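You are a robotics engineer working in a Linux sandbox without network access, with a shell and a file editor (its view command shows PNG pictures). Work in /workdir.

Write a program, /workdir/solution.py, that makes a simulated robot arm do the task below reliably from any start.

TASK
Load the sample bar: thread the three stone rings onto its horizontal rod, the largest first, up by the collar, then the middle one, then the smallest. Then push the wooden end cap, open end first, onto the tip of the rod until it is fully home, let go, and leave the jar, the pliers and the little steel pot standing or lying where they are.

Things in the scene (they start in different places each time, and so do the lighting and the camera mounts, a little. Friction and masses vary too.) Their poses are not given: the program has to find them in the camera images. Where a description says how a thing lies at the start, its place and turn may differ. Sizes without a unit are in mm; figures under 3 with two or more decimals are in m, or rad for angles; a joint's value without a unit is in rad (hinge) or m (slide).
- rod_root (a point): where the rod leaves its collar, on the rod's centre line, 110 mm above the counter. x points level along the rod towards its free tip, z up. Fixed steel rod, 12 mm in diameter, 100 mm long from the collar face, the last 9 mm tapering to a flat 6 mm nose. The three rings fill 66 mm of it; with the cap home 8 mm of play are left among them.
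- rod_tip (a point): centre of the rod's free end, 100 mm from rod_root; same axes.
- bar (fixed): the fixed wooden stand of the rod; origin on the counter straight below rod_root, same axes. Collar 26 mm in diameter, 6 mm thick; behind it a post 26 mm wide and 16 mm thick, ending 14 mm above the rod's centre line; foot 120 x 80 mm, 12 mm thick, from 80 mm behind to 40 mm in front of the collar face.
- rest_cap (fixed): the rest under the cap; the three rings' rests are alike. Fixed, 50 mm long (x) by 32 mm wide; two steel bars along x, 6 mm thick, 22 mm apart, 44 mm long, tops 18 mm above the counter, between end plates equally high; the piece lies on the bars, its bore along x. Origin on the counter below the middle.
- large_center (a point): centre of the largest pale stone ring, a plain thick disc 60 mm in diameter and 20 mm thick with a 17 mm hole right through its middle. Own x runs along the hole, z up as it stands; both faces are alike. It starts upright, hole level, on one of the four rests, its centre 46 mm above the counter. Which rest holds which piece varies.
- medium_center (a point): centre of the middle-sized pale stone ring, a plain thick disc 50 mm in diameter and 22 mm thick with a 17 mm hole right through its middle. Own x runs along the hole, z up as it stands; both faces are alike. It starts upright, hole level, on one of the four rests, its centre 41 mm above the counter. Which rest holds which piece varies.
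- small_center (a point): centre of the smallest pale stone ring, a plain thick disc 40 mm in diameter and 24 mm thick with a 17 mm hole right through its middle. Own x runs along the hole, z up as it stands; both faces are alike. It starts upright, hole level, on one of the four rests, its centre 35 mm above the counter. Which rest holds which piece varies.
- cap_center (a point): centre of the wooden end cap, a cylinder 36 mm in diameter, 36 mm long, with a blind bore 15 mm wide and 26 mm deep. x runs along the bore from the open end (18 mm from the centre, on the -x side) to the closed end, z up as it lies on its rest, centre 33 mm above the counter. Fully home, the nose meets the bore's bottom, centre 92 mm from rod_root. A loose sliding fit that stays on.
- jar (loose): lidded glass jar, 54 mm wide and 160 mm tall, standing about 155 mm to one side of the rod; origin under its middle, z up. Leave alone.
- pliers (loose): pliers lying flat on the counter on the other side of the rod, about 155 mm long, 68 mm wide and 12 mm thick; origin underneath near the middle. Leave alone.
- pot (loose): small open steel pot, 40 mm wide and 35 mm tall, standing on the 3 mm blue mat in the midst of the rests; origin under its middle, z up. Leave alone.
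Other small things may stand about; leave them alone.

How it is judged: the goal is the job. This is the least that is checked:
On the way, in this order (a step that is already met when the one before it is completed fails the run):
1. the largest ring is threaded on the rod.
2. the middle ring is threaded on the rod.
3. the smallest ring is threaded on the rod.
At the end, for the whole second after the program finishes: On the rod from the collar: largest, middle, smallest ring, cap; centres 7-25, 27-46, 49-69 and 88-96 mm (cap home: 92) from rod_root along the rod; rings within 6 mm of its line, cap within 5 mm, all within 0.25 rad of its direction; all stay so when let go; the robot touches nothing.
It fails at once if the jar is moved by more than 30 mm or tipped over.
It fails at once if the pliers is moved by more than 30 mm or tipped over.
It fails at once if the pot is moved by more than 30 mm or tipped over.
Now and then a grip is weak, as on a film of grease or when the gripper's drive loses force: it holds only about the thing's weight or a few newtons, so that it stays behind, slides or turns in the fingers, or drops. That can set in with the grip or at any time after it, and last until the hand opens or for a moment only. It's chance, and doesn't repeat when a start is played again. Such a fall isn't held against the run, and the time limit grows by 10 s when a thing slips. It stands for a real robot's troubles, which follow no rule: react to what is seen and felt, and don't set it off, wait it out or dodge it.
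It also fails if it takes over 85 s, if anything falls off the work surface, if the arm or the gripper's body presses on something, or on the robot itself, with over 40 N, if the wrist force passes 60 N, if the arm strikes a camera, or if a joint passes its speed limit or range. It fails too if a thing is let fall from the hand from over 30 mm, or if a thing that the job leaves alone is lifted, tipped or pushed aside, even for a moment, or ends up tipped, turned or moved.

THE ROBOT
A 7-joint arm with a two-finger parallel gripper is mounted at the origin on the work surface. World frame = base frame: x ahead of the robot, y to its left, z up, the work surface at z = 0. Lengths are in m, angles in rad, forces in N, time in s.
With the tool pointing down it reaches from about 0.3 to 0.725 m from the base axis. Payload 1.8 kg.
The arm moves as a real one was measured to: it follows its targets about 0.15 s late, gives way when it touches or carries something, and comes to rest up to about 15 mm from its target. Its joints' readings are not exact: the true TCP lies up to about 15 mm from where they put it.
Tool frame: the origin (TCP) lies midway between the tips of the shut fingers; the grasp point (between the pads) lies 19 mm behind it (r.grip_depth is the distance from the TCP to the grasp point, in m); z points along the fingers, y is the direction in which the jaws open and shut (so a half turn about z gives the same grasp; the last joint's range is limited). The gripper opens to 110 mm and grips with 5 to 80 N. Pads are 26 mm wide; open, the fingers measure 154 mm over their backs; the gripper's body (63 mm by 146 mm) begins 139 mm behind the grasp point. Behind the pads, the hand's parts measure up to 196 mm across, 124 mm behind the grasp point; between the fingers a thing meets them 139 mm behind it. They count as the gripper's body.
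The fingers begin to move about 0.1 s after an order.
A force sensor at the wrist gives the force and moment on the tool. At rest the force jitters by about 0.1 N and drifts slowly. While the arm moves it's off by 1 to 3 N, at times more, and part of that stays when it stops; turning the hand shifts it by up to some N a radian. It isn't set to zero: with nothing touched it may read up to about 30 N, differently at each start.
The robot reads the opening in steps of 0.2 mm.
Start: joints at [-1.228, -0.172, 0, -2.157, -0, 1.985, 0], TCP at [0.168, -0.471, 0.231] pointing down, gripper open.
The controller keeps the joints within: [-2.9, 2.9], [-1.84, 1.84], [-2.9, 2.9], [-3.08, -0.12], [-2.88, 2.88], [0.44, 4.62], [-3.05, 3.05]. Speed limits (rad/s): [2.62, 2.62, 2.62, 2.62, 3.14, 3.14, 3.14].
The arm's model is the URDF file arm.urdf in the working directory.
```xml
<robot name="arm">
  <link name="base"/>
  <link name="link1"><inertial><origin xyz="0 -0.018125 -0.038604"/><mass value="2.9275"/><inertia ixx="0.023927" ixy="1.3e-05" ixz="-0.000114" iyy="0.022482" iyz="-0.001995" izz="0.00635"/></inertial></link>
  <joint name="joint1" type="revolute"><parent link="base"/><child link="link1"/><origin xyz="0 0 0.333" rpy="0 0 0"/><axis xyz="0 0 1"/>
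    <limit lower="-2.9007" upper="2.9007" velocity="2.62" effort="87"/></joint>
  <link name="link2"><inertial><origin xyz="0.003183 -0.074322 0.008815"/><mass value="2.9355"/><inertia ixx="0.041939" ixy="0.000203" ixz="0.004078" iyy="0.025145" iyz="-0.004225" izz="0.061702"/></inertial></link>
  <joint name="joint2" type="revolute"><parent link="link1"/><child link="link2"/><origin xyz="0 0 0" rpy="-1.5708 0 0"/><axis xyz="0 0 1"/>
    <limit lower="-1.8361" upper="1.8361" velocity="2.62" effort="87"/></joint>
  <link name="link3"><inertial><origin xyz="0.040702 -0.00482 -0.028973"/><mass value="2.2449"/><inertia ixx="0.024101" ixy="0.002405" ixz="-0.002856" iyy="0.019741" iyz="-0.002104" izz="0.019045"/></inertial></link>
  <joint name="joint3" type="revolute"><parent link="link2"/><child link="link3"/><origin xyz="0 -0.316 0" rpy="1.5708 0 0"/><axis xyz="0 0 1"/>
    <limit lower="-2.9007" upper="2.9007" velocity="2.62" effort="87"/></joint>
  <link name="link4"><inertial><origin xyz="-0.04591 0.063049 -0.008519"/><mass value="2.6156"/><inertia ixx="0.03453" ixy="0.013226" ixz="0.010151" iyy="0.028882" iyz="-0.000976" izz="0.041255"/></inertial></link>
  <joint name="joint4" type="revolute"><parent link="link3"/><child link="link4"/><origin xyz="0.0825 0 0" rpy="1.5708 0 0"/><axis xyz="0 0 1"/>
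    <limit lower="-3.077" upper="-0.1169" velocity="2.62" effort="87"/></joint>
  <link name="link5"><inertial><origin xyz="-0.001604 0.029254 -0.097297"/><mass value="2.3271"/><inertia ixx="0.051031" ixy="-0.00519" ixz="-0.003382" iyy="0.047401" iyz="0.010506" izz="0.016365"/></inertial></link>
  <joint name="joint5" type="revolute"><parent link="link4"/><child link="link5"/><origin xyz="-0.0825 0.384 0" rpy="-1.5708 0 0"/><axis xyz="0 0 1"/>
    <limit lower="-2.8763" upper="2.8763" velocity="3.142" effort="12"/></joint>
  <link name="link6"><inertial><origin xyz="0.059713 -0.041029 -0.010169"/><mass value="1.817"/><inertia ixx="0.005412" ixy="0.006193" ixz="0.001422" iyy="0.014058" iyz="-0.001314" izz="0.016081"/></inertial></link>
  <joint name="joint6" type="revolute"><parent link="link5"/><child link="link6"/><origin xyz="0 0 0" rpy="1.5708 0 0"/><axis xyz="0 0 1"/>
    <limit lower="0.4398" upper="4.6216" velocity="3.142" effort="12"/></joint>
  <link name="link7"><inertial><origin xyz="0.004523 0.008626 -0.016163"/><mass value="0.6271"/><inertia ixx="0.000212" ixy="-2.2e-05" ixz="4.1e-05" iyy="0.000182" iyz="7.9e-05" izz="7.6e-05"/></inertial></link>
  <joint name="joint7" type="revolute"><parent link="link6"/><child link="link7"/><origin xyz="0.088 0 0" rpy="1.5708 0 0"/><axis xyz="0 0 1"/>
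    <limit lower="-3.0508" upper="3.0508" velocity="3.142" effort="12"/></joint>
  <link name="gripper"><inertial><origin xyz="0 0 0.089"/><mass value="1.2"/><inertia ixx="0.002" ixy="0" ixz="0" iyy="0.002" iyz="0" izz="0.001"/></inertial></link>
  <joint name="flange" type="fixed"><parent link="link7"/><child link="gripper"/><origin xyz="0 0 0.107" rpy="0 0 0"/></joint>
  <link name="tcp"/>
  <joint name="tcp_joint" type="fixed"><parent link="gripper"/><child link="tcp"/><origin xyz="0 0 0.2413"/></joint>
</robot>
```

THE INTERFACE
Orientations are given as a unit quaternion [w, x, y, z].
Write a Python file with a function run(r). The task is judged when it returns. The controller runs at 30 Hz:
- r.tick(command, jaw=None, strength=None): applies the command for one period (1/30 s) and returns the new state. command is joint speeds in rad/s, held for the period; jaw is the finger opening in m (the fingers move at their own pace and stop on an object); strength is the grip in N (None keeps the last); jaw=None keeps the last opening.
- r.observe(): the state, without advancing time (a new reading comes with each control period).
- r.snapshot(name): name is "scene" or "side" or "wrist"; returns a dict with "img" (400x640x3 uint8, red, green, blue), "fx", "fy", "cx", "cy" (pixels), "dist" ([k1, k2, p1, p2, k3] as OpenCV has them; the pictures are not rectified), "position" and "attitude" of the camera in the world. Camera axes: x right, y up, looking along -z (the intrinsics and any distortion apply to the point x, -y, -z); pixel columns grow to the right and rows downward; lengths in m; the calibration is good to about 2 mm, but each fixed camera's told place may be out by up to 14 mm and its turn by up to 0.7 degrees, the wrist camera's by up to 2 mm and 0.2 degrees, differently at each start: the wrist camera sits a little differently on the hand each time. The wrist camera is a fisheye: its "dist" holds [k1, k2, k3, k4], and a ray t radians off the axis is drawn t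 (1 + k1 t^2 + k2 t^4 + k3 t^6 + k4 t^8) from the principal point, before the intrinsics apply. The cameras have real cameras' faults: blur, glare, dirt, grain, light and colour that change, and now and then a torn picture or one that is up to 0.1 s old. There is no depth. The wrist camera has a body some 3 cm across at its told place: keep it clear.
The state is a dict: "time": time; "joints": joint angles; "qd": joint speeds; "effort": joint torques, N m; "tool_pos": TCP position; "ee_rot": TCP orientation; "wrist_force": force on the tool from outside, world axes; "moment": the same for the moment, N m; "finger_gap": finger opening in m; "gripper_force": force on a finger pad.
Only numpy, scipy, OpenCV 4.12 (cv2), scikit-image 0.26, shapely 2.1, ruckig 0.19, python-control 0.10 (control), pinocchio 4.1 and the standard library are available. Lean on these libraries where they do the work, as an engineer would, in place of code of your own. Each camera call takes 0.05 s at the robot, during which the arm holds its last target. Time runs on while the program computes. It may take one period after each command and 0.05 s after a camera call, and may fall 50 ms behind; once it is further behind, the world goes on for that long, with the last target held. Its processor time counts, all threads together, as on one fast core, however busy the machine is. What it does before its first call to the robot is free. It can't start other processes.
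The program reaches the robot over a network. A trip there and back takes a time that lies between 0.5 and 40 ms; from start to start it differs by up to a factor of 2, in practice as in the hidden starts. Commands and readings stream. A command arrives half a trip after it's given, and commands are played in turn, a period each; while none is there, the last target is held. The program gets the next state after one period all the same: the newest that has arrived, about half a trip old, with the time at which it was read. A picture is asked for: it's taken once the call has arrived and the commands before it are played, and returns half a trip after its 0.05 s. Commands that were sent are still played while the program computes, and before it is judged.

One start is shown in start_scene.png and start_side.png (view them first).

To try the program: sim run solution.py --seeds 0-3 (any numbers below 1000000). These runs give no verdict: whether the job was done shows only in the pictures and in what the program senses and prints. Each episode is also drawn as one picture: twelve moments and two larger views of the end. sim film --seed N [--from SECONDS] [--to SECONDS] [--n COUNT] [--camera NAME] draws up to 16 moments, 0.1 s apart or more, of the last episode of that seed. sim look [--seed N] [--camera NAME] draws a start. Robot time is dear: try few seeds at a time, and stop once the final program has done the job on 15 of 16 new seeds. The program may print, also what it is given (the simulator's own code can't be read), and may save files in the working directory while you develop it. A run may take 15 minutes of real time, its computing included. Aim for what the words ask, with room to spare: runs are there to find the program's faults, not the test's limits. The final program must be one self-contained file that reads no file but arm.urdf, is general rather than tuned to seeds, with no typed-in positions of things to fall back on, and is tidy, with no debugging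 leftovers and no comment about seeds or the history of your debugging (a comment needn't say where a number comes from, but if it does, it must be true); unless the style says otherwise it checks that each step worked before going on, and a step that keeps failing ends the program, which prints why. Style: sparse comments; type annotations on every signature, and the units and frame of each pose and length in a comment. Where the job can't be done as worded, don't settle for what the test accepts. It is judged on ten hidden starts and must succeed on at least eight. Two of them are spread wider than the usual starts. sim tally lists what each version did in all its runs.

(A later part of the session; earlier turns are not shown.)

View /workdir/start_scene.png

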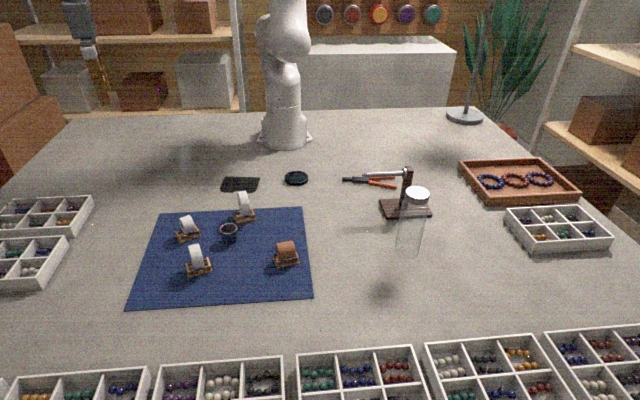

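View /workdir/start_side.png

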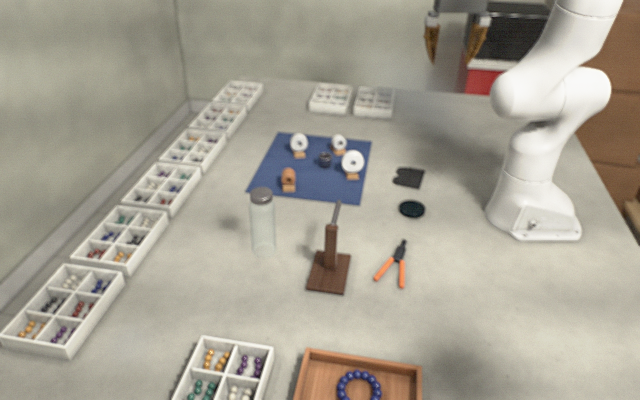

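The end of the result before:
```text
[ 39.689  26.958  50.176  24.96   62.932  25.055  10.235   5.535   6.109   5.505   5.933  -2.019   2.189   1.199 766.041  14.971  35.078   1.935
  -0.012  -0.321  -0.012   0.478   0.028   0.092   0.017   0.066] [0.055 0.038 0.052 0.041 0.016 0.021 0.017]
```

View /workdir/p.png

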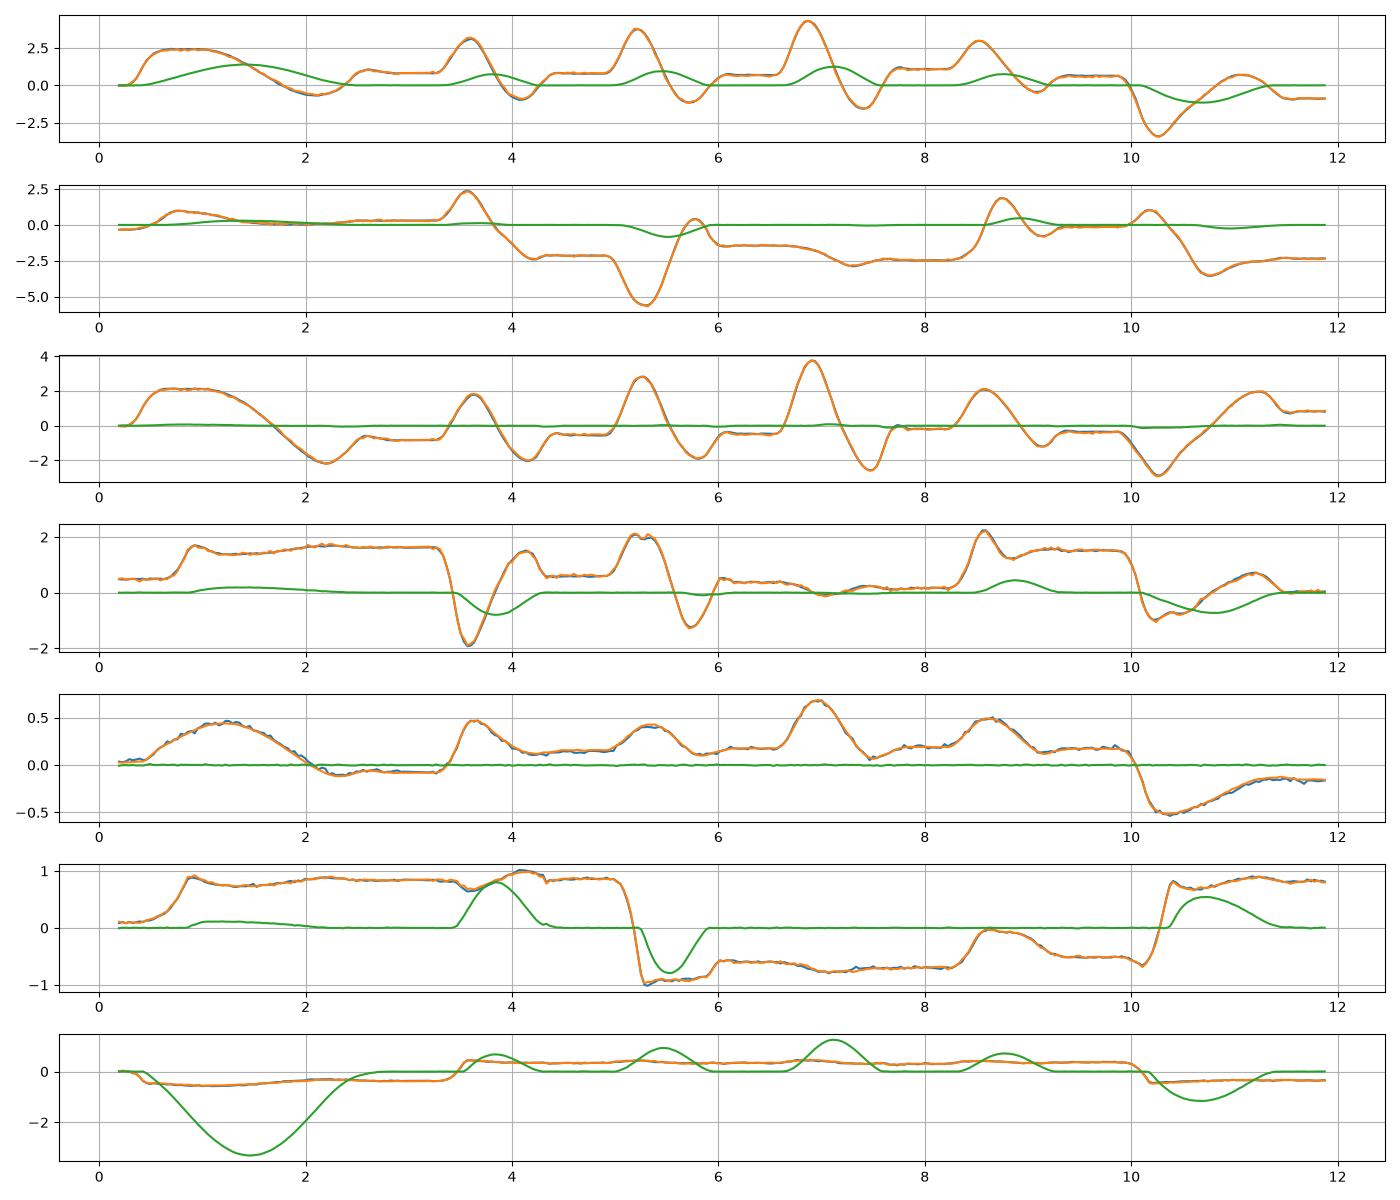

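```bash
cd /workdir; cat > an4.py <<'E'
exec(open('an3.py').read().split('def model')[0])
from scipy.signal import savgol_filter as sg
v=sg(q,7,3,deriv=1,delta=1/30,axis=0); a=sg(q,7,3,deriv=2,delta=1/30,axis=0)
ok=np.convolve(np.r_[np.diff(t),.033]>.04,np.ones(9),'same')==0
res=ef-np.array([pin.rnea(M,D,q[i],v[i],a[i]).copy() for i in range(len(t))])
fig,ax=plt.subplots(2,4,figsize=(16,9))
for j in range(7):
    m=ok&(abs(v[:,j])>.01)
    if m.sum()>5:
        A=np.c_[np.sign(v[m,j]),v[m,j],a[m,j],np.ones(m.sum())]; x=np.linalg.lstsq(A,res[m,j])[0]; print(j+1,x,(A@x-res[m,j]).std())
        ax.flat[j].plot(v[ok,j],res[ok,j]-x[2]*a[ok,j],'.-'); ax.flat[j].grid()
plt.tight_layout();plt.savefig('p.png')
E
python3 an4.py
```

View /workdir/p.png

```text
1 [0.899 0.612 0.22  0.061] 0.11267753766009957
2 [ 1.456  0.837  0.364 -1.044] 0.10819435422237596
3 [ 0.849  0.365 -0.069  0.171] 0.19277732521215923
4 [0.714 0.616 0.148 0.843] 0.05333436586948927
6 [ 0.856 -0.12   0.043 -0.019] 0.03120074009801735
7 [ 0.357  0.081  0.044 -0.006] 0.02135477653262572
```

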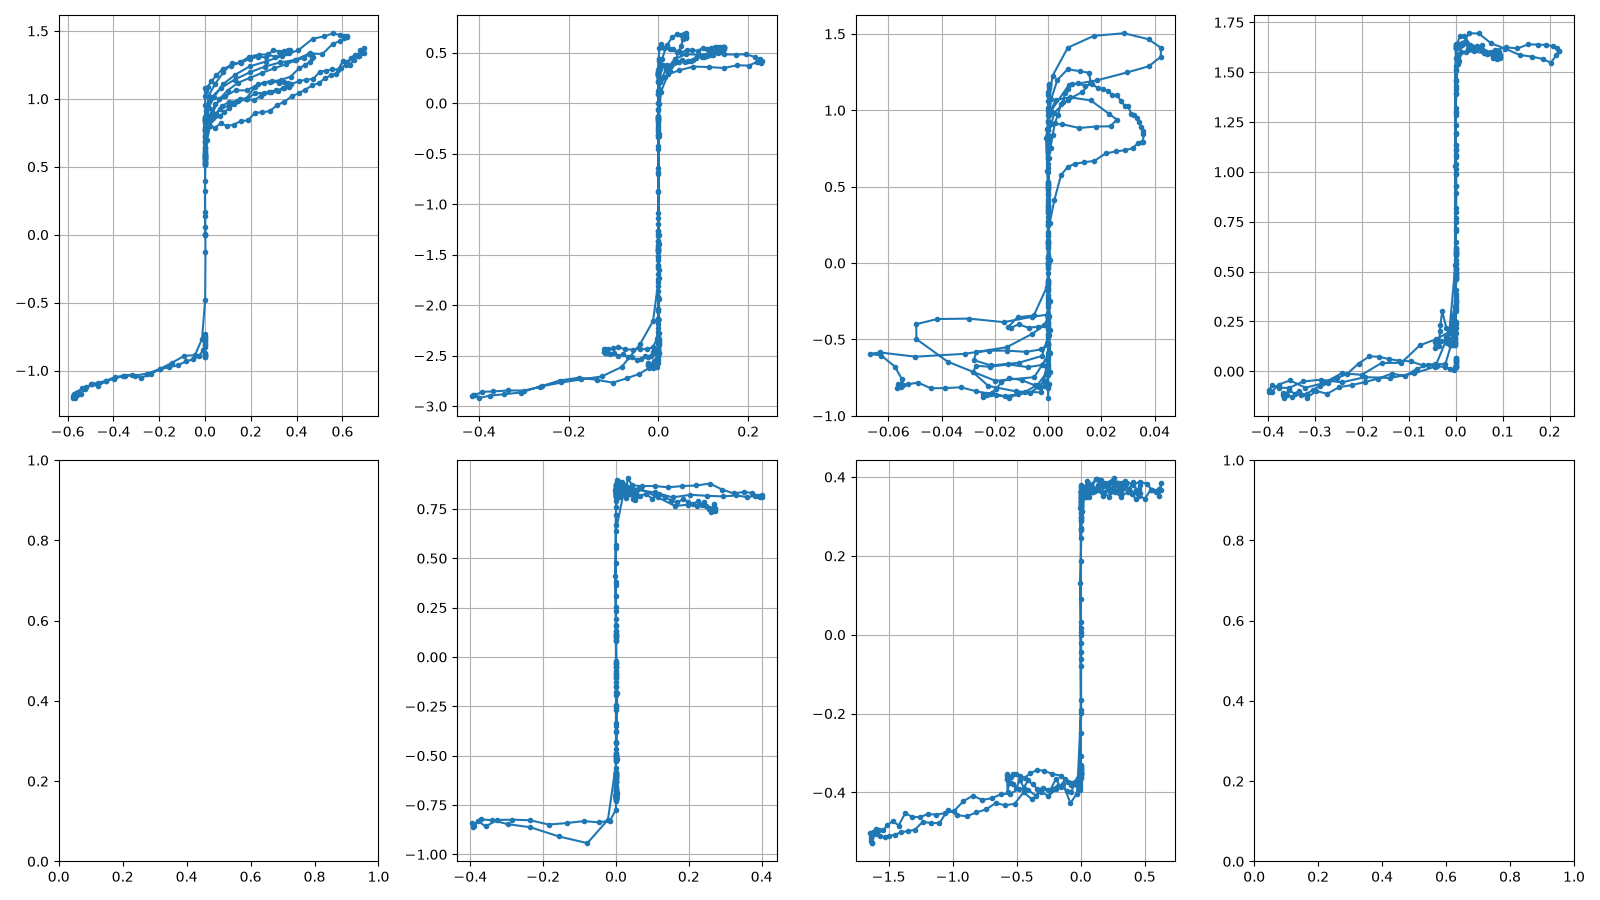

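```bash
cd /workdir; mkdir -p src; cat > src/a_head.py <<'E'
"""Threads three stone rings and an end cap onto the rod of a sample bar.

Lengths are in m, angles in rad, forces in N, times in s. "World" is the base frame as the joint
readings give it. Each thing is measured with the wrist camera from close to where it is handled,
so most of the readings' error cancels.
"""
from collections import deque
from collections.abc import Callable, Sequence
from dataclasses import dataclass, field, replace
from typing import Any

import cv2
import numpy as np
import pinocchio as pin
from scipy.ndimage import gaussian_filter1d
from scipy.spatial.transform import Rotation

cv2.setNumThreads(1)
Array = np.ndarray
DT = 1 / 30  # s
UP = np.array([0.0, 0.0, 1.0])


class Failure(Exception):
    """A step that did not work."""


def turn(yaw: float, pitch: float = 0.0) -> Array:
    """Rotation whose x axis has this heading and dips by pitch (rad, world)."""
    return Rotation.from_euler("ZY", [yaw, pitch]).as_matrix()


def wrap(angle: float) -> float:
    return (angle + np.pi) % (2 * np.pi) - np.pi


E
cat > src/b_arm.py <<'E'
# The arm's own impedance law and its friction, fitted to logged joint torques.
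JOINT_STIFFNESS = np.array([40, 30, 50, 25, 35, 25, 10.0])  # N m/rad
JOINT_DAMPING = np.array([5.5, 6.5, 5.5, 6, 3.2, 2.2, 1.2])  # N m s/rad
FLANGE_STIFFNESS = np.repeat([750.0, 15.0], 3)  # N/m, N m/rad
FLANGE_DAMPING = np.repeat([37.0, 2.0], 3)  # N s/m, N m s/rad
FRICTION = np.array([0.9, 1.45, 0.8, 0.75, 0.75, 0.85, 0.36])  # N m
ARMATURE = np.array([0.2, 0.3, 0.15, 0.15, 0.05, 0.05, 0.045])  # kg m^2
JOINT_LOW = np.array([-2.9, -1.84, -2.9, -3.08, -2.88, 0.44, -3.05]) + 0.04
JOINT_HIGH = np.array([2.9, 1.84, 2.9, -0.12, 2.88, 4.62, 3.05]) - 0.04
JOINT_SPEED = np.array([2.62, 2.62, 2.62, 2.62, 3.14, 3.14, 3.14])
POINT_DOWN = np.diag([1.0, -1.0, -1.0])
KP,KI,LAM,V0,FC,LAG=0.5,2.5,4.0,0.006,0.85,2


def ease(u: Array | float) -> Array:
    u = np.clip(u, 0.0, 1.0)
    return u**3 * (10 - 15 * u + 6 * u * u)


class Arm:
    """Tracks a hand pose [x, y, z, yaw, pitch] of the grasp point (m, rad, world).

    With pitch 0 the fingers point down and the tool's x axis, the camera's side, has heading yaw.
    """

    def __init__(self, robot: Any) -> None:
        self.model = pin.buildModelFromUrdf("arm.urdf")
        self.model.armature[:] = ARMATURE
        tcp = self.model.frames[self.model.getFrameId("tcp")]
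        grasp = tcp.placement * pin.SE3(np.eye(3), -robot.grip_depth * UP)
        self.grasp_frame = self.model.addFrame(
            pin.Frame("grasp", tcp.parentJoint, grasp, pin.FrameType.OP_FRAME))
        self.flange_frame = self.model.getFrameId("gripper")
        self.data = self.model.createData()
        self.robot = robot
        self.state = robot.observe()
        self.target = self.state["joints"].copy()
        self.plan = deque([self.target.copy()] * 6, maxlen=6)
        self.trim = np.array([0, -0.7, 0, 0.4, 0, 0, 0.0])  # N m, integral term
        self.forces = deque([self.state["wrist_force"]], maxlen=8)
        position, rotation = self.hand()
        self.pose = np.r_[position, np.arctan2(rotation[1, 0], rotation[0, 0]), 0.0]
        self.jaw: float | None = None  # m
        self.strength: float | None = None

    def hand(self, joints: Array | None = None) -> tuple[Array, Array]:
        """Position (m) and rotation of the grasp point in the world, z up when pointing down."""
        pin.framesForwardKinematics(self.model, self.data, self.state["joints"] if joints is None else joints)
        frame = self.data.oMf[self.grasp_frame]
        return frame.translation.copy(), frame.rotation @ POINT_DOWN

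    def jacobian(self, joints: Array, frame: int) -> Array:
        return pin.computeFrameJacobian(self.model, self.data, joints, frame, pin.LOCAL_WORLD_ALIGNED)

    def solve(self, pose: Array, joints: Array) -> Array:
        """Joint angles near the given ones for a hand pose, with joint 3 drawn towards zero."""
        goal = turn(pose[3], pose[4])
        for _ in range(3):
            position, rotation = self.hand(joints)
            jac = self.jacobian(joints, self.grasp_frame)
            inverse = jac.T @ np.linalg.inv(jac @ jac.T + 1e-5 * np.eye(6))
            error = np.r_[pose[:3] - position, pin.log3(goal @ rotation.T)]
            relax = -joints[2] * np.eye(7)[2]
            joints = joints + inverse @ error + relax - inverse @ (jac @ relax)
        return np.clip(joints, JOINT_LOW, JOINT_HIGH)

    def step(self, pose: Array, learn: bool = True) -> None:
        """One period towards a hand pose, offsetting the target to cancel lag and friction."""
        self.pose = pose.copy()
        self.plan.append(self.solve(pose, self.plan[-1]))
        after, now, before = self.plan[-1], self.plan[-2], self.plan[-3]
        speed, accel = (after - before) / (2 * DT), (after - 2 * now + before) / DT**2
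        error = self.plan[-2 - LAG] - self.state["joints"]
        jac = self.jacobian(now, self.flange_frame)
        stiffness = np.diag(JOINT_STIFFNESS) + jac.T @ (FLANGE_STIFFNESS[:, None] * jac)
        damping = np.diag(JOINT_DAMPING) + jac.T @ (FLANGE_DAMPING[:, None] * jac)
        if learn:
            self.trim = np.clip(self.trim + KI * DT * stiffness @ np.clip(error, -0.004, 0.004), -3, 3)
        torque = (damping @ speed + pin.crba(self.model, self.data, now) @ np.clip(accel, -8, 8) + self.trim
                  + FC * FRICTION * np.tanh((speed + LAM * error) / V0))
        target = np.clip(now + KP * error + np.linalg.solve(stiffness, torque), JOINT_LOW, JOINT_HIGH)
        command = np.clip((target - self.target) / DT, -0.85 * JOINT_SPEED, 0.85 * JOINT_SPEED)
        self.target += command * DT
        self.state = self.robot.tick(command, self.jaw, self.strength)
        self.forces.append(self.state["wrist_force"])

    def force(self, count: int = 3) -> Array:
        """Mean of the latest wrist force readings (N, world), not zeroed."""
        return np.mean(list(self.forces)[-count:], axis=0)

    def hold(self, seconds: float, learn: bool = True) -> None:
        for _ in range(round(seconds / DT)):
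            self.step(self.pose, learn)

    def settle(self, tolerance: float = 0.001, patience: float = 0.6) -> None:
        """Waits until the hand is at rest within tolerance (m) of its pose."""
        last = self.hand()[0]
        for count in range(round(patience / DT)):
            self.step(self.pose)
            position = self.hand()[0]
            still = np.linalg.norm(position - last) < 0.00012
            if count >= 3 and still and np.linalg.norm(position - self.pose[:3]) < tolerance:
                return
            last = position

    def move(self, *poses: Array, speed: float = 0.45, stop: Callable[[], bool] | None = None) -> bool:
        """Moves through hand poses, rounding the corners; speed in m/s. False if stop() cut it short."""
        start = self.pose.copy()
        legs = np.diff([start, *poses], axis=0)
        lengths, angles = np.linalg.norm(legs[:, :3], axis=1), np.linalg.norm(legs[:, 3:], axis=1)
        times = np.max([1.875 * lengths / speed, np.sqrt(5.8 * lengths / (3.5 * speed)), 1.1 * angles,
                        np.sqrt(angles), np.full(len(legs), 0.25)], axis=0)
        begins = np.r_[0, np.cumsum(times[:-1] - 0.45 * np.minimum(times[:-1], times[1:]))]
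        for clock in np.arange(DT, begins[-1] + times[-1] + DT, DT):
            self.step(start + ease((clock - begins) / times) @ legs)
            if stop is not None and stop():
                return False
        return True


E
cat > surro.py <<'E'
import numpy as np,pinocchio as pin
class Sur:
    grip_depth=0.0189
    def __init__(s,delay=0.05,fs=1.0,load=0):
        s.M=pin.buildModelFromUrdf('arm.urdf'); s.M.armature[:]=[.2,.3,.15,.15,.05,.05,.045]; s.D=s.M.createData(); s.F=s.M.getFrameId('gripper')
        s.q=np.array([-1.228,-.172,0,-2.157,0,1.985,0]); s.v=np.zeros(7); s.t=0; s.T=[-1,0]; s.C=[s.q.copy()]*2; s.delay=delay; s.fc=np.array([.95,1.5,.85,.75,.8,.85,.36])*fs; s.f=np.zeros(7); s.load=load
    def observe(s): return dict(joints=s.q.copy(),time=s.t,wrist_force=np.zeros(3))
    def tick(s,c,j=None,st=None):
        s.T.append(s.t+1/30); s.C.append(s.C[-1]+c/30); T=s.T[-6:]; C=np.array(s.C[-6:]); h=1/300
        for i in range(10):
            qc=np.array([np.interp(s.t-s.delay+1/60,T,C[:,j]) for j in range(7)])
            J=pin.computeFrameJacobian(s.M,s.D,s.q,s.F,pin.LOCAL_WORLD_ALIGNED)
            K=np.diag([40,30,50,25,35,25,10])+J.T@np.diag([750]*3+[15]*3)@J; Dm=np.diag([5.5,6.5,5.5,6,3.2,2.2,1.2])+J.T@np.diag([37]*3+[2]*3)@J
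            tau=K@(qc-s.q)-Dm@s.v-(pin.nonLinearEffects(s.M,s.D,s.q,s.v)-pin.computeGeneralizedGravity(s.M,s.D,s.q))-np.array([0,-.72,0,.36,0,0,0])-J[2]*s.load
            A=np.linalg.inv(pin.crba(s.M,s.D,s.q)+h*Dm)*h; v=s.v+A@(tau+s.f)
            for it in range(6):
                for j in range(7):
                    n=min(max(s.f[j]-v[j]/A[j,j],-s.fc[j]),s.fc[j]); v+=A[:,j]*(n-s.f[j]); s.f[j]=n
            s.v=v; s.q=s.q+h*v; s.t+=h
        return s.observe()
E
cat > tune.py <<'E'
import sys,itertools
from multiprocessing import Pool
exec(open('src/a_head.py').read()+open('src/b_arm.py').read())
from surro import Sur
def trial(par):
    global KP,KI,LAM,V0,FC,LAG
    KP,KI,LAM,V0,FC,LAG=par; out=[]
    for delay,fs,load in((.06,1,0),(.1,.95,1.3)):
        a=Arm(Sur(delay,fs,load)); E=[];S=[];X=[]
        for p,sp in(([.5,-.22,.22,1.57,0],.45),([.6,-.1,.1,2,0],.45),([.6,-.1,.04,2,0],.2),([.6,-.1,.12,2,0],.2),([.52,.1,.11,1.3,0],.45),([.522,.1,.112,1.3,0],.1),([.522+.027,.196,.112,1.3,0],.08)):
            tr=[]; p=np.array(p); p0=a.pose[:3].copy(); u=(p[:3]-p0)/np.linalg.norm(p[:3]-p0)
            a.move(p,speed=sp,stop=lambda:tr.append(a.hand()[0]) or False)
            X.append(np.linalg.norm(np.cross(np.array(tr)-p0,u),axis=1).max())
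            a.hold(.25); E.append(np.linalg.norm(a.hand()[0]-p[:3])); a.hold(.35); S.append(np.linalg.norm(a.hand()[0]-p[:3]))
        out.append(np.array([X,E,S])*1e3)
    return par,np.array(out)
if __name__=='__main__':
    np.set_printoptions(precision=2,suppress=True,linewidth=150)
    P=list(itertools.product([0,.5,1],[1,2.5],[4,12],[.006,.015],[.85,1],[1,2]))
    R=Pool(4).map(trial,P); R.sort(key=lambda r:r[1][:,1:].mean()+r[1][:,0,[2,6]].mean())
    for p,o in R[:12]: print(p,o[:,1].mean(),o[:,2].mean(),o[:,0,[2,6]].mean())
    print(R[0][1])
E
export OMP_NUM_THREADS=1 OPENBLAS_NUM_THREADS=1; time python3 tune.py
```

```text
(0.5, 2.5, 12, 0.006, 0.85, 2) 0.8123822791252716 0.6824731131533931 0.6191276471454275
(0, 2.5, 12, 0.006, 1, 2) 1.5162502648123841 0.5514209220493596 0.4802711134663529
(0.5, 2.5, 12, 0.006, 1, 2) 0.8167075833928826 0.9337005890308664 0.7023645169517222
(0.5, 1, 12, 0.006, 1, 2) 0.8398060465732978 0.9143490611690723 0.7729000590941222
(0.5, 1, 12, 0.006, 0.85, 2) 0.9195204515569609 0.8705110183422274 0.787271427081401
(0.5, 2.5, 12, 0.015, 0.85, 2) 0.8982626284782678 0.9011527078806312 0.9016695572536438
(0.5, 1, 4, 0.006, 0.85, 2) 1.0207013153640871 0.9373721012076525 0.8270394420953622
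(0.5, 1, 12, 0.015, 0.85, 2) 0.9095628769260953 0.9103413707330018 0.9110819807654708
(0.5, 2.5, 4, 0.006, 1, 2) 0.8806948752570618 1.0085781796433049 0.9102545870474026
(0.5, 1, 12, 0.015, 1, 2) 0.85199457133821 0.9386674795896957 0.9917223981916973
(0.5, 2.5, 12, 0.015, 1, 2) 0.8612718166293517 1.0740179078295566 0.9203688583355234
(0.5, 1, 4, 0.006, 1, 2) 0.9335093988300184 1.016391825178004 0.9495000099491855
[[[1.09 1.06 0.63 0.82 2.08 0.82 0.25]
  [0.75 1.09 0.66 0.49 1.06 0.57 0.05]
  [0.36 0.86 0.62 0.49 0.81 0.31 0.05]]

 [[1.79 1.69 1.2  1.7  2.47 0.49 0.39]
  [1.53 0.78 0.65 0.99 1.54 0.78 0.43]
  [0.96 1.55 1.01 1.26 0.57 0.28 0.43]]]

real	0m47.917s
user	3m6.755s
sys	0m0.197s
```

```bash
cd /workdir; sed -i 's/^KP,KI,LAM,V0,FC,LAG=.*/KP,KI,LAM,V0,FC,LAG=0.4,2.5,12.0,0.006,0.88,2/' src/b_arm.py
cat > src/c_vision.py <<'E'
@dataclass(frozen=True)
class Pose:
    """A frame in the world: position in m, and rotation."""
    position: Array
    rotation: Array

    @property
    def axis(self) -> Array:
        return self.rotation[:, 0]

    @property
    def yaw(self) -> float:
        return float(np.arctan2(self.axis[1], self.axis[0]))

    def world(self, points: Array | Sequence[float]) -> Array:
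        return np.asarray(points) @ self.rotation.T + self.position

    def local(self, points: Array) -> Array:
        return (points - self.position) @ self.rotation

    def compose(self, other: "Pose") -> "Pose":
        return Pose(self.world(other.position), self.rotation @ other.rotation)

    def relative(self, other: "Pose") -> "Pose":
        return Pose(self.local(other.position), self.rotation.T @ other.rotation)


def line(start: Array, end: Array, pitch: float) -> Array:
    """Rows of [point, tangent], about pitch (m) apart."""
    length = np.linalg.norm(end - start)
    count = max(1, round(length / pitch))
    share = (np.arange(count)[:, None] + 0.5) / count
    return np.c_[start + share * (end - start), np.tile((end - start) / length, (count, 1))]


def circle(x: float, radius: float, pitch: float) -> Array:
    """Rows of [point, tangent] around the x axis, about pitch (m) apart."""
    angle = np.linspace(0, 2 * np.pi, max(8, round(2 * np.pi * radius / pitch)), endpoint=False)
    cos, sin = np.cos(angle), np.sin(angle)
    return np.c_[np.full_like(cos, x), radius * cos, radius * sin, 0 * cos, -sin, cos]


def slab(eye: Array, rays: Array, low: Array | float, high: Array | float) -> tuple[Array, Array]:
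    """Where rays enter and leave the space between two planes, as shares of their length."""
    near, far = (low - eye) / (rays + 1e-12), (high - eye) / (rays + 1e-12)
    return np.minimum(near, far), np.maximum(near, far)


@dataclass(frozen=True)
class Round:
    """A cylinder or cone along the x axis of a thing's frame; each pair is (-x end, +x end), in m."""
    ends: tuple[float, float]
    radii: tuple[float, float]
    holes: tuple[float, float] = (0.0, 0.0)

    def edges(self, eye: Array, pitch: float) -> Array:
        rows = []
        for end, radius, hole, sign in zip(self.ends, self.radii, self.holes, (-1, 1)):
            rim = circle(end, radius, pitch)
            if sign * (eye[0] - end) > 0:
                rows += [rim, circle(end, hole, pitch)] if hole else [rim]
            else:
                rows.append(rim[rim[:, 1:3] @ eye[1:] > radius**2])
        reach = np.hypot(eye[1], eye[2])
        if reach > max(self.radii):
            for sign in (-1, 1):
                angle = np.arctan2(eye[2], eye[1]) + sign * np.arccos(max(self.radii) / reach)
                corners = np.c_[self.ends, np.outer(self.radii, [np.cos(angle), np.sin(angle)])]
                rows.append(line(corners[0], corners[1], pitch))
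        return np.vstack(rows)

    def hides(self, eye: Array, points: Array) -> Array:
        rays = points - eye
        near, far = slab(eye[0], rays[:, 0], *self.ends)
        square = (rays[:, 1:]**2).sum(axis=1)
        middle = -(rays[:, 1:] @ eye[1:]) / square
        half = np.sqrt(np.maximum(middle**2 - (eye[1:] @ eye[1:] - max(self.radii)**2) / square, 0))
        return np.maximum(near, middle - half) < np.minimum(np.minimum(far, middle + half), 0.997)


@dataclass(frozen=True)
class Block:
    """A box between two corners (m, the thing's frame)."""
    low: tuple[float, float, float]
    high: tuple[float, float, float]

    def edges(self, eye: Array, pitch: float) -> Array:
        bounds = np.array([self.low, self.high])
        facing = np.array([eye < bounds[0], eye > bounds[1]])
        rows = []
        for along, one, two in ((0, 1, 2), (1, 0, 2), (2, 0, 1)):
            for i, j in np.ndindex(2, 2):
                if facing[i, one] or facing[j, two]:
                    corners = bounds.copy()
                    corners[:, one], corners[:, two] = bounds[i, one], bounds[j, two]
                    rows.append(line(corners[0], corners[1], pitch))
        return np.vstack(rows)

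    def hides(self, eye: Array, points: Array) -> Array:
        near, far = slab(eye, points - eye, np.array(self.low), np.array(self.high))
        return near.max(axis=1) < np.minimum(far.min(axis=1), 0.997)


Shape = Sequence[Round | Block]
Placed = tuple[Shape, Pose]


@dataclass(frozen=True)
class Piece:
    """A thing to thread. Its frame is at its centre, x along the bore towards the end that leads."""
    name: str
    radius: float  # m
    length: float  # m
    rest_height: float  # m, of its centre above the counter
    home: float  # m, of its centre from the rod's tip towards the collar
    holes: tuple[float, float] = (0.0085, 0.0085)  # m, radii at the trailing and the leading end

    @property
    def shape(self) -> Shape:
        return [Round((-self.length / 2, self.length / 2), (self.radius, self.radius), self.holes)]

    @property
    def rest(self) -> Shape:
        top = 0.018 - self.rest_height
        return [Block((x, -0.016, top - 0.015), (x + 0.003, 0.016, top)) for x in (-0.025, 0.022)]


RINGS = (Piece("largest ring", 0.030, 0.020, 0.046, 0.090),
         Piece("middle ring", 0.025, 0.022, 0.041, 0.069),
         Piece("smallest ring", 0.020, 0.024, 0.035, 0.046))
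CAP = Piece("cap", 0.018, 0.036, 0.033, 0.008, (0.0, 0.0075))
PIECES = (*RINGS, CAP)

# The stand's frame is at the rod's tip, x along the rod towards the collar, z up; lengths in m.
ROD_HEIGHT = 0.110
FOOT = Block((0.060, -0.040, -0.110), (0.180, 0.040, -0.098))
STAND = (Round((0.0, 0.009), (0.003, 0.006)), Round((0.009, 0.100), (0.006, 0.006)),
         Round((0.100, 0.106), (0.013, 0.013)), Block((0.106, -0.013, -0.098), (0.122, 0.013, 0.014)), FOOT)


class View:
    """One wrist picture, with the camera's and the hand's pose in the world."""

    def __init__(self, shot: dict[str, Any], hand: Pose, gap: float) -> None:
        attitude = Rotation.from_quat(shot["attitude"], scalar_first=True).as_matrix()
        self.camera = Pose(np.array(shot["position"]), attitude @ POINT_DOWN)
        self.hand = hand
        self.focal = np.array([shot["fx"], shot["fy"]])
        self.centre = np.array([shot["cx"], shot["cy"]])
        self.lens = np.r_[np.asarray(shot["dist"])[::-1], 1.0]
        image = shot["img"].astype(np.float32)
        self.image = cv2.GaussianBlur(image / np.median(image[20:220:4, 160:480:4]), (0, 0), 0.6)
        self.clear = self.beyond_gripper(gap)

    def project(self, points: Array) -> Array:
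        """Pixels of world points (m)."""
        rays = self.camera.local(points)
        offset = np.hypot(rays[:, 0], rays[:, 1]) + 1e-12
        angle = np.arctan2(offset, rays[:, 2])
        return self.centre + self.focal * rays[:, :2] * (angle * np.polyval(self.lens, angle**2) / offset)[:, None]

    def beyond_gripper(self, gap: float) -> Array:
        """Mask of the pixels that the hand, open by gap (m), leaves free."""
        mask = np.zeros(self.image.shape[:2], np.uint8)
        mask[3:300, 3:-3] = 1
        # Sections of a finger: height above the grasp point, half width, thickness (m).
        sections = ((-0.020, 0.008, 0.003), (0.03, 0.014, 0.022), (0.085, 0.016, 0.036))
        for side in (-1, 1):
            corners = [(x, side * (gap / 2 + y), z) for z, half, thick in sections
                       for x in (-half, half) for y in (0.0, thick)]
            hull = cv2.convexHull(np.round(self.project(self.hand.world(corners))).astype(np.int32))
            cv2.fillConvexPoly(mask, hull, 0)
        return mask.astype(bool)

    def outline(self, shape: Shape, pose: Pose, pitch: float,
                others: Sequence[Placed] = ()) -> tuple[Array, Array, Array]:
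        """World points (m), pixels and image normals of the edges that a placed shape shows."""
        eye = pose.local(self.camera.position)
        parts = []
        for part in shape:
            rows = part.edges(eye, pitch)
            for cover in shape:
                if cover is not part:
                    rows = rows[~cover.hides(eye, rows[:, :3])]
            parts.append(rows)
        rows = np.vstack(parts)
        for covers, place in others:
            for cover in covers:
                rows = rows[~cover.hides(place.local(self.camera.position), place.local(pose.world(rows[:, :3])))]
        points = pose.world(rows[:, :3])
        pixels = self.project(points)
        along = self.project(points + 1e-4 * rows[:, 3:] @ pose.rotation.T) - pixels
        return points, pixels, along[:, ::-1] * [1, -1] / (np.linalg.norm(along, axis=1)[:, None] + 1e-12)

    def sees(self, pixels: Array) -> Array:
        height, width = self.clear.shape
        index = np.clip(np.round(pixels).astype(int), 0, [width - 1, height - 1])
        return self.clear[index[:, 1], index[:, 0]]

    def sample(self, pixels: Array) -> Array:
        return cv2.remap(self.image, pixels.astype(np.float32), None, cv2.INTER_LINEAR)

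    def edge_offsets(self, pixels: Array, normals: Array, reach: float) -> tuple[Array, Array]:
        """Distance (pixels) along each normal to the likeliest edge within reach, and its clarity (0..1)."""
        steps = np.arange(-reach - 1, reach + 1.1, 0.5)
        across = pixels[:, None] + steps[:, None] * normals[:, None]
        along = normals[:, None, ::-1] * [1, -1]
        profile = sum(self.sample(across + shift * along) for shift in (-1, 0, 1)) / 3
        slope = np.linalg.norm(profile[:, 2:] - profile[:, :-2], axis=2)
        left, middle, right = slope[:, :-2], slope[:, 1:-1], slope[:, 2:]
        clarity = np.where((middle >= left) & (middle > right), middle**2 / (middle**2 + 0.09**2), 0)
        best = np.argmax(np.sqrt(middle) * clarity * np.exp(-(steps[2:-2] / reach)**2), axis=1)
        at = np.arange(len(pixels)), best
        bend = np.minimum(left[at] - 2 * middle[at] + right[at], -1e-6)
        return steps[2:-2][best] + np.clip(0.25 * (left[at] - right[at]) / bend, -0.25, 0.25), clarity[at]

    @cached_property
    def grain(self) -> Array:
        """Edge direction at each pixel as (cos, sin) of twice its angle, scaled by clarity."""
        smooth = cv2.GaussianBlur(np.log(self.image + 0.25), (0, 0), 0.6)
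        dx, dy = (cv2.Sobel(smooth, cv2.CV_32F, i, 1 - i, scale=0.125) for i in (1, 0))
        xx, yy, xy = (cv2.transform(a * b, np.ones((1, 3))) for a, b in ((dx, dx), (dy, dy), (dx, dy)))
        weight = self.clear / (xx + yy + 0.08**2)
        return cv2.GaussianBlur(np.dstack([(xx - yy) * weight, 2 * xy * weight]), (0, 0), 0.8)

    def ground(self, pixel: Array, near: Array) -> Array:
        """The world point (m) level with a nearby one that is drawn at this pixel."""
        point = near.copy()
        for _ in range(2):
            here, *moved = self.project(point + 1e-3 * np.eye(4, 3, -1)[:3])
            point[:2] += 1e-3 * np.linalg.solve((moved - here).T, pixel - here)
        return point


@dataclass(frozen=True)
class Match:
    """A pose, and how much of the shape's outline (0..1) the pictures bear out there."""
    pose: Pose
    score: float


def search(view: View, shape: Shape, poses: Sequence[Pose], span: float) -> list[Match]:
    """Slides the outline of each pose up to span (m) level over the picture; best matches first."""
    found = []
    grain = cv2.copyMakeBorder(view.grain, 1, 1, 1, 1, cv2.BORDER_CONSTANT)
    for pose in poses:
        points, pixels, normals = view.outline(shape, pose, 0.005)
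        slide = int(span * view.focal[0] / np.linalg.norm(pose.position - view.camera.position)) + 1
        pixels = np.round(pixels).astype(int)
        low, high = pixels.min(axis=0), pixels.max(axis=0) + 1
        template = np.zeros((*(high - low)[::-1], 2), np.float32)
        np.add.at(template, tuple((pixels - low).T[::-1]),
                  np.c_[normals[:, 0]**2 - normals[:, 1]**2, 2 * normals[:, 0] * normals[:, 1]])
        window = cv2.warpAffine(grain, np.c_[np.eye(2), slide - low - 1.0], tuple(high - low + 2 * slide),
                                flags=cv2.INTER_NEAREST)
        _, score, _, place = cv2.minMaxLoc(cv2.matchTemplate(window, template, cv2.TM_CCORR))
        found.append((score / len(points), pose, points.mean(axis=0), np.array(place) - slide))
    found.sort(key=lambda entry: -entry[0])
    matches = []
    for score, pose, middle, shift in found[:40]:
        moved = view.ground(view.project(middle[None])[0] + shift, middle) - middle
        matches.append(Match(Pose(pose.position + moved, pose.rotation), score))
    return matches


def fit(views: Sequence[View], shape: Shape, guess: Pose, spread: Sequence[float],
        others: Sequence[Placed] = (), reaches: Sequence[float] = (4, 3, 2, 1.5, 1.5)) -> Match:
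    """Draws a shape's outline onto the pictures' edges.

    spread is the guess's uncertainty along (m) and about (rad) its own axes.
    """
    spread = np.asarray(spread)
    change, pose, score = np.zeros(6), guess, 0.0
    for reach in reaches:
        blocks = []
        for view in views:
            points, pixels, normals = view.outline(shape, pose, 0.002, others)
            seen = view.sees(pixels)
            if seen.sum() < max(12, 0.3 * len(seen)):
                continue
            points, pixels, normals = points[seen], pixels[seen], normals[seen]
            pull = np.stack([((view.project(points + 1e-4 * axis) - pixels) * normals).sum(axis=1) / 1e-4
                             for axis in guess.rotation.T], axis=1)
            lever = (points - pose.position) @ guess.rotation
            blocks.append(np.c_[pull, np.cross(lever, pull), *view.edge_offsets(pixels, normals, reach)])
        if not blocks:
            return Match(guess, 0.0)
        rows = np.vstack(blocks)
        slopes, offsets, clarity = rows[:, :6] * spread, rows[:, 6], rows[:, 7]
        update = np.zeros(6)
        for _ in range(4):
            agreement = clarity / (1 + ((offsets - slopes @ update) / (0.6 * reach))**2)**2
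            weighted = slopes.T * agreement
            update = np.linalg.solve(weighted @ slopes + np.eye(6), weighted @ offsets - change)
        change += update
        score = float(agreement.mean())
        pose = guess.compose(Pose((change * spread)[:3], pin.exp3((change * spread)[3:])))
    return Match(pose, score)


E
sed -i 's/^from typing import Any/from functools import cached_property\nfrom typing import Any/' src/a_head.py
cat > dev.py <<'E'
import pickle,glob,time
exec(open('src/a_head.py').read()+open('src/b_arm.py').read()+open('src/c_vision.py').read())
np.set_printoptions(precision=4,suppress=True,linewidth=160)
def mkview(d):
    s=d['state']; R=Rotation.from_quat(s['ee_rot'],scalar_first=True).as_matrix()
    v=View(d,Pose(s['tool_pos']-.0189*R[:,2],R@POINT_DOWN),s['finger_gap']); v.raw=d['img']; return v
def draw(v,items,centre=None,half=60,z=5,others=(),mask=True):
    c=np.round(v.project(np.array([items[0][1].position if centre is None else centre]))[0]).astype(int)
    raw=v.raw[...,::-1].astype(np.float32); raw=np.clip(raw*110/np.median(raw[20:220,160:480]),0,255).astype(np.uint8)
    A=np.array([[z,0,z*(half-c[0])],[0,z,z*(half-c[1])]],float)
    im=cv2.warpAffine(raw,A,(2*half*z,2*half*z),flags=cv2.INTER_CUBIC)
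    if mask:
        m=cv2.warpAffine(v.clear.astype(np.uint8),A,(2*half*z,2*half*z),flags=cv2.INTER_NEAREST); cv2.drawContours(im,cv2.findContours(m,cv2.RETR_LIST,cv2.CHAIN_APPROX_NONE)[0],-1,(255,255,0))
    for sh,p in items:
        for x in v.outline(sh,p,.003,others)[1]: cv2.circle(im,tuple(np.round((A@np.r_[x,1])*16).astype(int)),18,(0,255,0),-1,cv2.LINE_AA,4)
    return im
def grid(ims,n):
    ims=list(ims)+[np.zeros_like(ims[0])]*(-len(ims)%n)
    return np.vstack([np.hstack(ims[i:i+n]) for i in range(0,len(ims),n)])
E
cat > t1.py <<'E'
exec(open('dev.py').read())
ims=[]
for f in sorted(glob.glob('data/p1*')):
    W=[mkview(d) for d in pickle.load(open(f,'rb'))[1] if d['name']=='wrist']
    v=W[1]
    for pc in PIECES:
        t=time.time()
        poses=[Pose(np.array([x,y,pc.rest_height]),turn(a)) for x in np.arange(.38,.72,.07) for y in np.arange(-.33,0.03,.07) for a in np.arange(0,np.pi,np.pi/12)]
        ms=search(v,pc.shape,poses,.04); t1=time.time()-t
        fs=[fit([v],pc.shape,m.pose,[.01,.01,.005,1e-4,.01,.3]) for m in ms[:6]]; b=max(fs,key=lambda m:m.score)
        print(pc.name,round(t1,2),round(time.time()-t-t1,2),[(m.pose.position[:2].round(2).tolist(),round(m.score,2),round(g.score,2)) for m,g in zip(ms,fs)])
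        ims.append(draw(v,[(pc.shape,b.pose)],half=35,z=4))
    v=W[4];t=time.time()
    poses=[Pose(np.array([x,y,.11]),turn(a)) for x in np.arange(.38,.72,.07) for y in np.arange(0.03,.35,.07) for a in np.arange(0.5,2.7,.13)]
    ms=search(v,[FOOT],poses,.045); t1=time.time()-t
    fs=[fit([v],STAND,m.pose,[.01,.01,.01,.01,.01,.3]) for m in ms[:6]]; b=max(fs,key=lambda m:m.score)
    print('stand',round(t1,2),round(time.time()-t-t1,2),[(m.pose.position[:2].round(2).tolist(),round(m.score,2),round(g.score,2)) for m,g in zip(ms,fs)])
    ims.append(draw(v,[(STAND,b.pose)],centre=b.pose.world([.09,0,-.04]),half=70,z=2))
    for v in W[4:]:
        m=fit([v],STAND,b.pose,[.01,.01,.01,.01,.01,.3]); print(m.pose.position,m.pose.yaw,m.pose.rotation[2],m.score)
cv2.imwrite('m.png',grid(ims,5))
E
export OMP_NUM_THREADS=1 OPENBLAS_NUM_THREADS=1;python3 t1.py
```

View /workdir/m.png

```text
largest ring 2.77 0.05 [([0.45, -0.18], 0.67, 0.91), ([0.64, -0.26], 0.38, 0.32), ([0.62, -0.08], 0.33, 0.13), ([0.64, -0.25], 0.32, 0.4), ([0.63, -0.13], 0.31, 0.27), ([0.64, -0.23], 0.3, 0.32)]
middle ring 2.69 0.05 [([0.45, -0.18], 0.62, 0.75), ([0.64, -0.25], 0.6, 0.54), ([0.64, -0.25], 0.44, 0.54), ([0.61, -0.09], 0.38, 0.14), ([0.45, -0.16], 0.36, 0.63), ([0.64, -0.26], 0.36, 0.32)]
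smallest ring 2.53 0.05 [([0.65, -0.26], 0.64, 0.54), ([0.44, -0.19], 0.52, 0.51), ([0.64, -0.1], 0.49, 0.65), ([0.65, -0.26], 0.45, 0.54), ([0.63, -0.1], 0.42, 0.39), ([0.64, -0.26], 0.4, 0.31)]
cap 2.58 0.05 [([0.63, -0.11], 0.47, 0.42), ([0.63, -0.26], 0.45, 0.5), ([0.57, -0.05], 0.44, 0.54), ([0.57, -0.05], 0.43, 0.45), ([0.56, -0.16], 0.41, 0.35), ([0.56, -0.15], 0.41, 0.28)]
stand 5.05 0.17 [([0.61, 0.09], 0.53, 0.52), ([0.61, 0.09], 0.5, 0.47), ([0.61, 0.08], 0.43, 0.31), ([0.61, 0.09], 0.43, 0.52), ([0.61, 0.1], 0.41, 0.51), ([0.59, 0.09], 0.41, 0.34)]
[0.6118 0.093  0.11  ] 1.1635100211354557 [-0.0183 -0.0181  0.9997] 0.522955331021329
[0.6077 0.0967 0.1152] 1.1244760847949407 [-0.0124 -0.0393  0.9992] 0.3594917091760466
[0.6073 0.1004 0.1308] 1.147679962704629 [-0.0232 -0.0238  0.9994] 0.4945669776014019
[0.6056 0.0943 0.1206] 1.1617856363053936 [-0.0271 -0.0112  0.9996] 0.42595885590921073
largest ring 2.7 0.05 [([0.54, -0.14], 0.55, 0.74), ([0.55, -0.15], 0.45, 0.54), ([0.52, -0.13], 0.41, 0.61), ([0.49, -0.3], 0.38, 0.39), ([0.52, -0.16], 0.37, 0.32), ([0.49, -0.3], 0.36, 0.39)]
middle ring 2.58 0.05 [([0.54, -0.14], 0.65, 0.65), ([0.48, -0.3], 0.6, 0.74), ([0.48, -0.3], 0.58, 0.74), ([0.48, -0.3], 0.54, 0.74), ([0.55, -0.15], 0.49, 0.44), ([0.48, -0.3], 0.48, 0.74)]
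smallest ring 2.43 0.04 [([0.54, -0.14], 0.59, 0.48), ([0.53, -0.13], 0.58, 0.63), ([0.55, -0.26], 0.53, 0.66), ([0.55, -0.26], 0.5, 0.66), ([0.55, -0.26], 0.46, 0.65), ([0.47, -0.31], 0.46, 0.45)]
cap 2.49 0.04 [([0.55, -0.26], 0.51, 0.41), ([0.54, -0.13], 0.5, 0.55), ([0.55, -0.26], 0.5, 0.42), ([0.55, -0.25], 0.48, 0.41), ([0.49, -0.05], 0.46, 0.5), ([0.55, -0.26], 0.45, 0.4)]
stand 4.84 0.15 [([0.49, 0.17], 0.38, 0.23), ([0.48, 0.18], 0.37, 0.21), ([0.54, 0.17], 0.37, 0.38), ([0.49, 0.18], 0.36, 0.21), ([0.48, 0.18], 0.36, 0.21), ([0.5, 0.18], 0.36, 0.23)]
[0.5398 0.1743 0.0823] 1.2629597801601744 [ 0.0002 -0.0196  0.9998] 0.3966069815171982
[0.5361 0.1713 0.1129] 1.2276786051561923 [-0.0042 -0.0242  0.9997] 0.3834706682925545
[0.5367 0.1787 0.1065] 1.2098617452128813 [ 0.0059 -0.0495  0.9988] 0.3796000323161411
[0.5385 0.1754 0.0924] 1.2686321019833604 [-0.005  -0.0243  0.9997] 0.3172088500488209
largest ring 2.73 0.04 [([0.56, -0.16], 0.69, 0.88), ([0.56, -0.16], 0.59, 0.88), ([0.56, -0.16], 0.59, 0.88), ([0.56, -0.16], 0.42, 0.88), ([0.36, 0.06], 0.39, 0.41), ([0.56, -0.15], 0.29, 0.65)]
middle ring 2.75 0.04 [([0.55, -0.16], 0.67, 0.66), ([0.56, -0.16], 0.6, 0.66), ([0.56, -0.16], 0.57, 0.66), ([0.55, -0.15], 0.44, 0.66), ([0.65, -0.26], 0.38, 0.44), ([0.56, -0.29], 0.36, 0.31)]
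smallest ring 2.58 0.04 [([0.55, -0.15], 0.57, 0.51), ([0.55, -0.16], 0.52, 0.51), ([0.57, -0.16], 0.51, 0.43), ([0.51, -0.05], 0.5, 0.64), ([0.51, -0.05], 0.43, 0.65), ([0.56, -0.3], 0.4, 0.35)]
cap 2.54 0.04 [([0.55, -0.15], 0.51, 0.35), ([0.55, -0.16], 0.51, 0.5), ([0.56, -0.15], 0.45, 0.34), ([0.51, -0.05], 0.42, 0.43), ([0.56, -0.31], 0.41, 0.39), ([0.55, -0.16], 0.4, 0.51)]
stand 5.25 0.18 [([0.52, 0.15], 0.4, 0.21), ([0.44, 0.11], 0.38, 0.27), ([0.52, 0.15], 0.37, 0.22), ([0.47, 0.13], 0.36, 0.31), ([0.43, 0.12], 0.36, 0.15), ([0.51, 0.14], 0.35, 0.14)]
[0.4776 0.1325 0.1217] 1.9401615299775536 [-0.0005 -0.0068  1.    ] 0.3137600537418716
[0.476  0.1348 0.1003] 1.9461454357650427 [ 0.0196 -0.0372  0.9991] 0.31013456625811187
[0.478  0.1413 0.1494] 1.9396505119943295 [ 0.009  -0.0188  0.9998] 0.22884696670065716
[0.476  0.1376 0.1187] 1.944334339572761 [ 0.0007 -0.0069  1.    ] 0.3907214548415515
```

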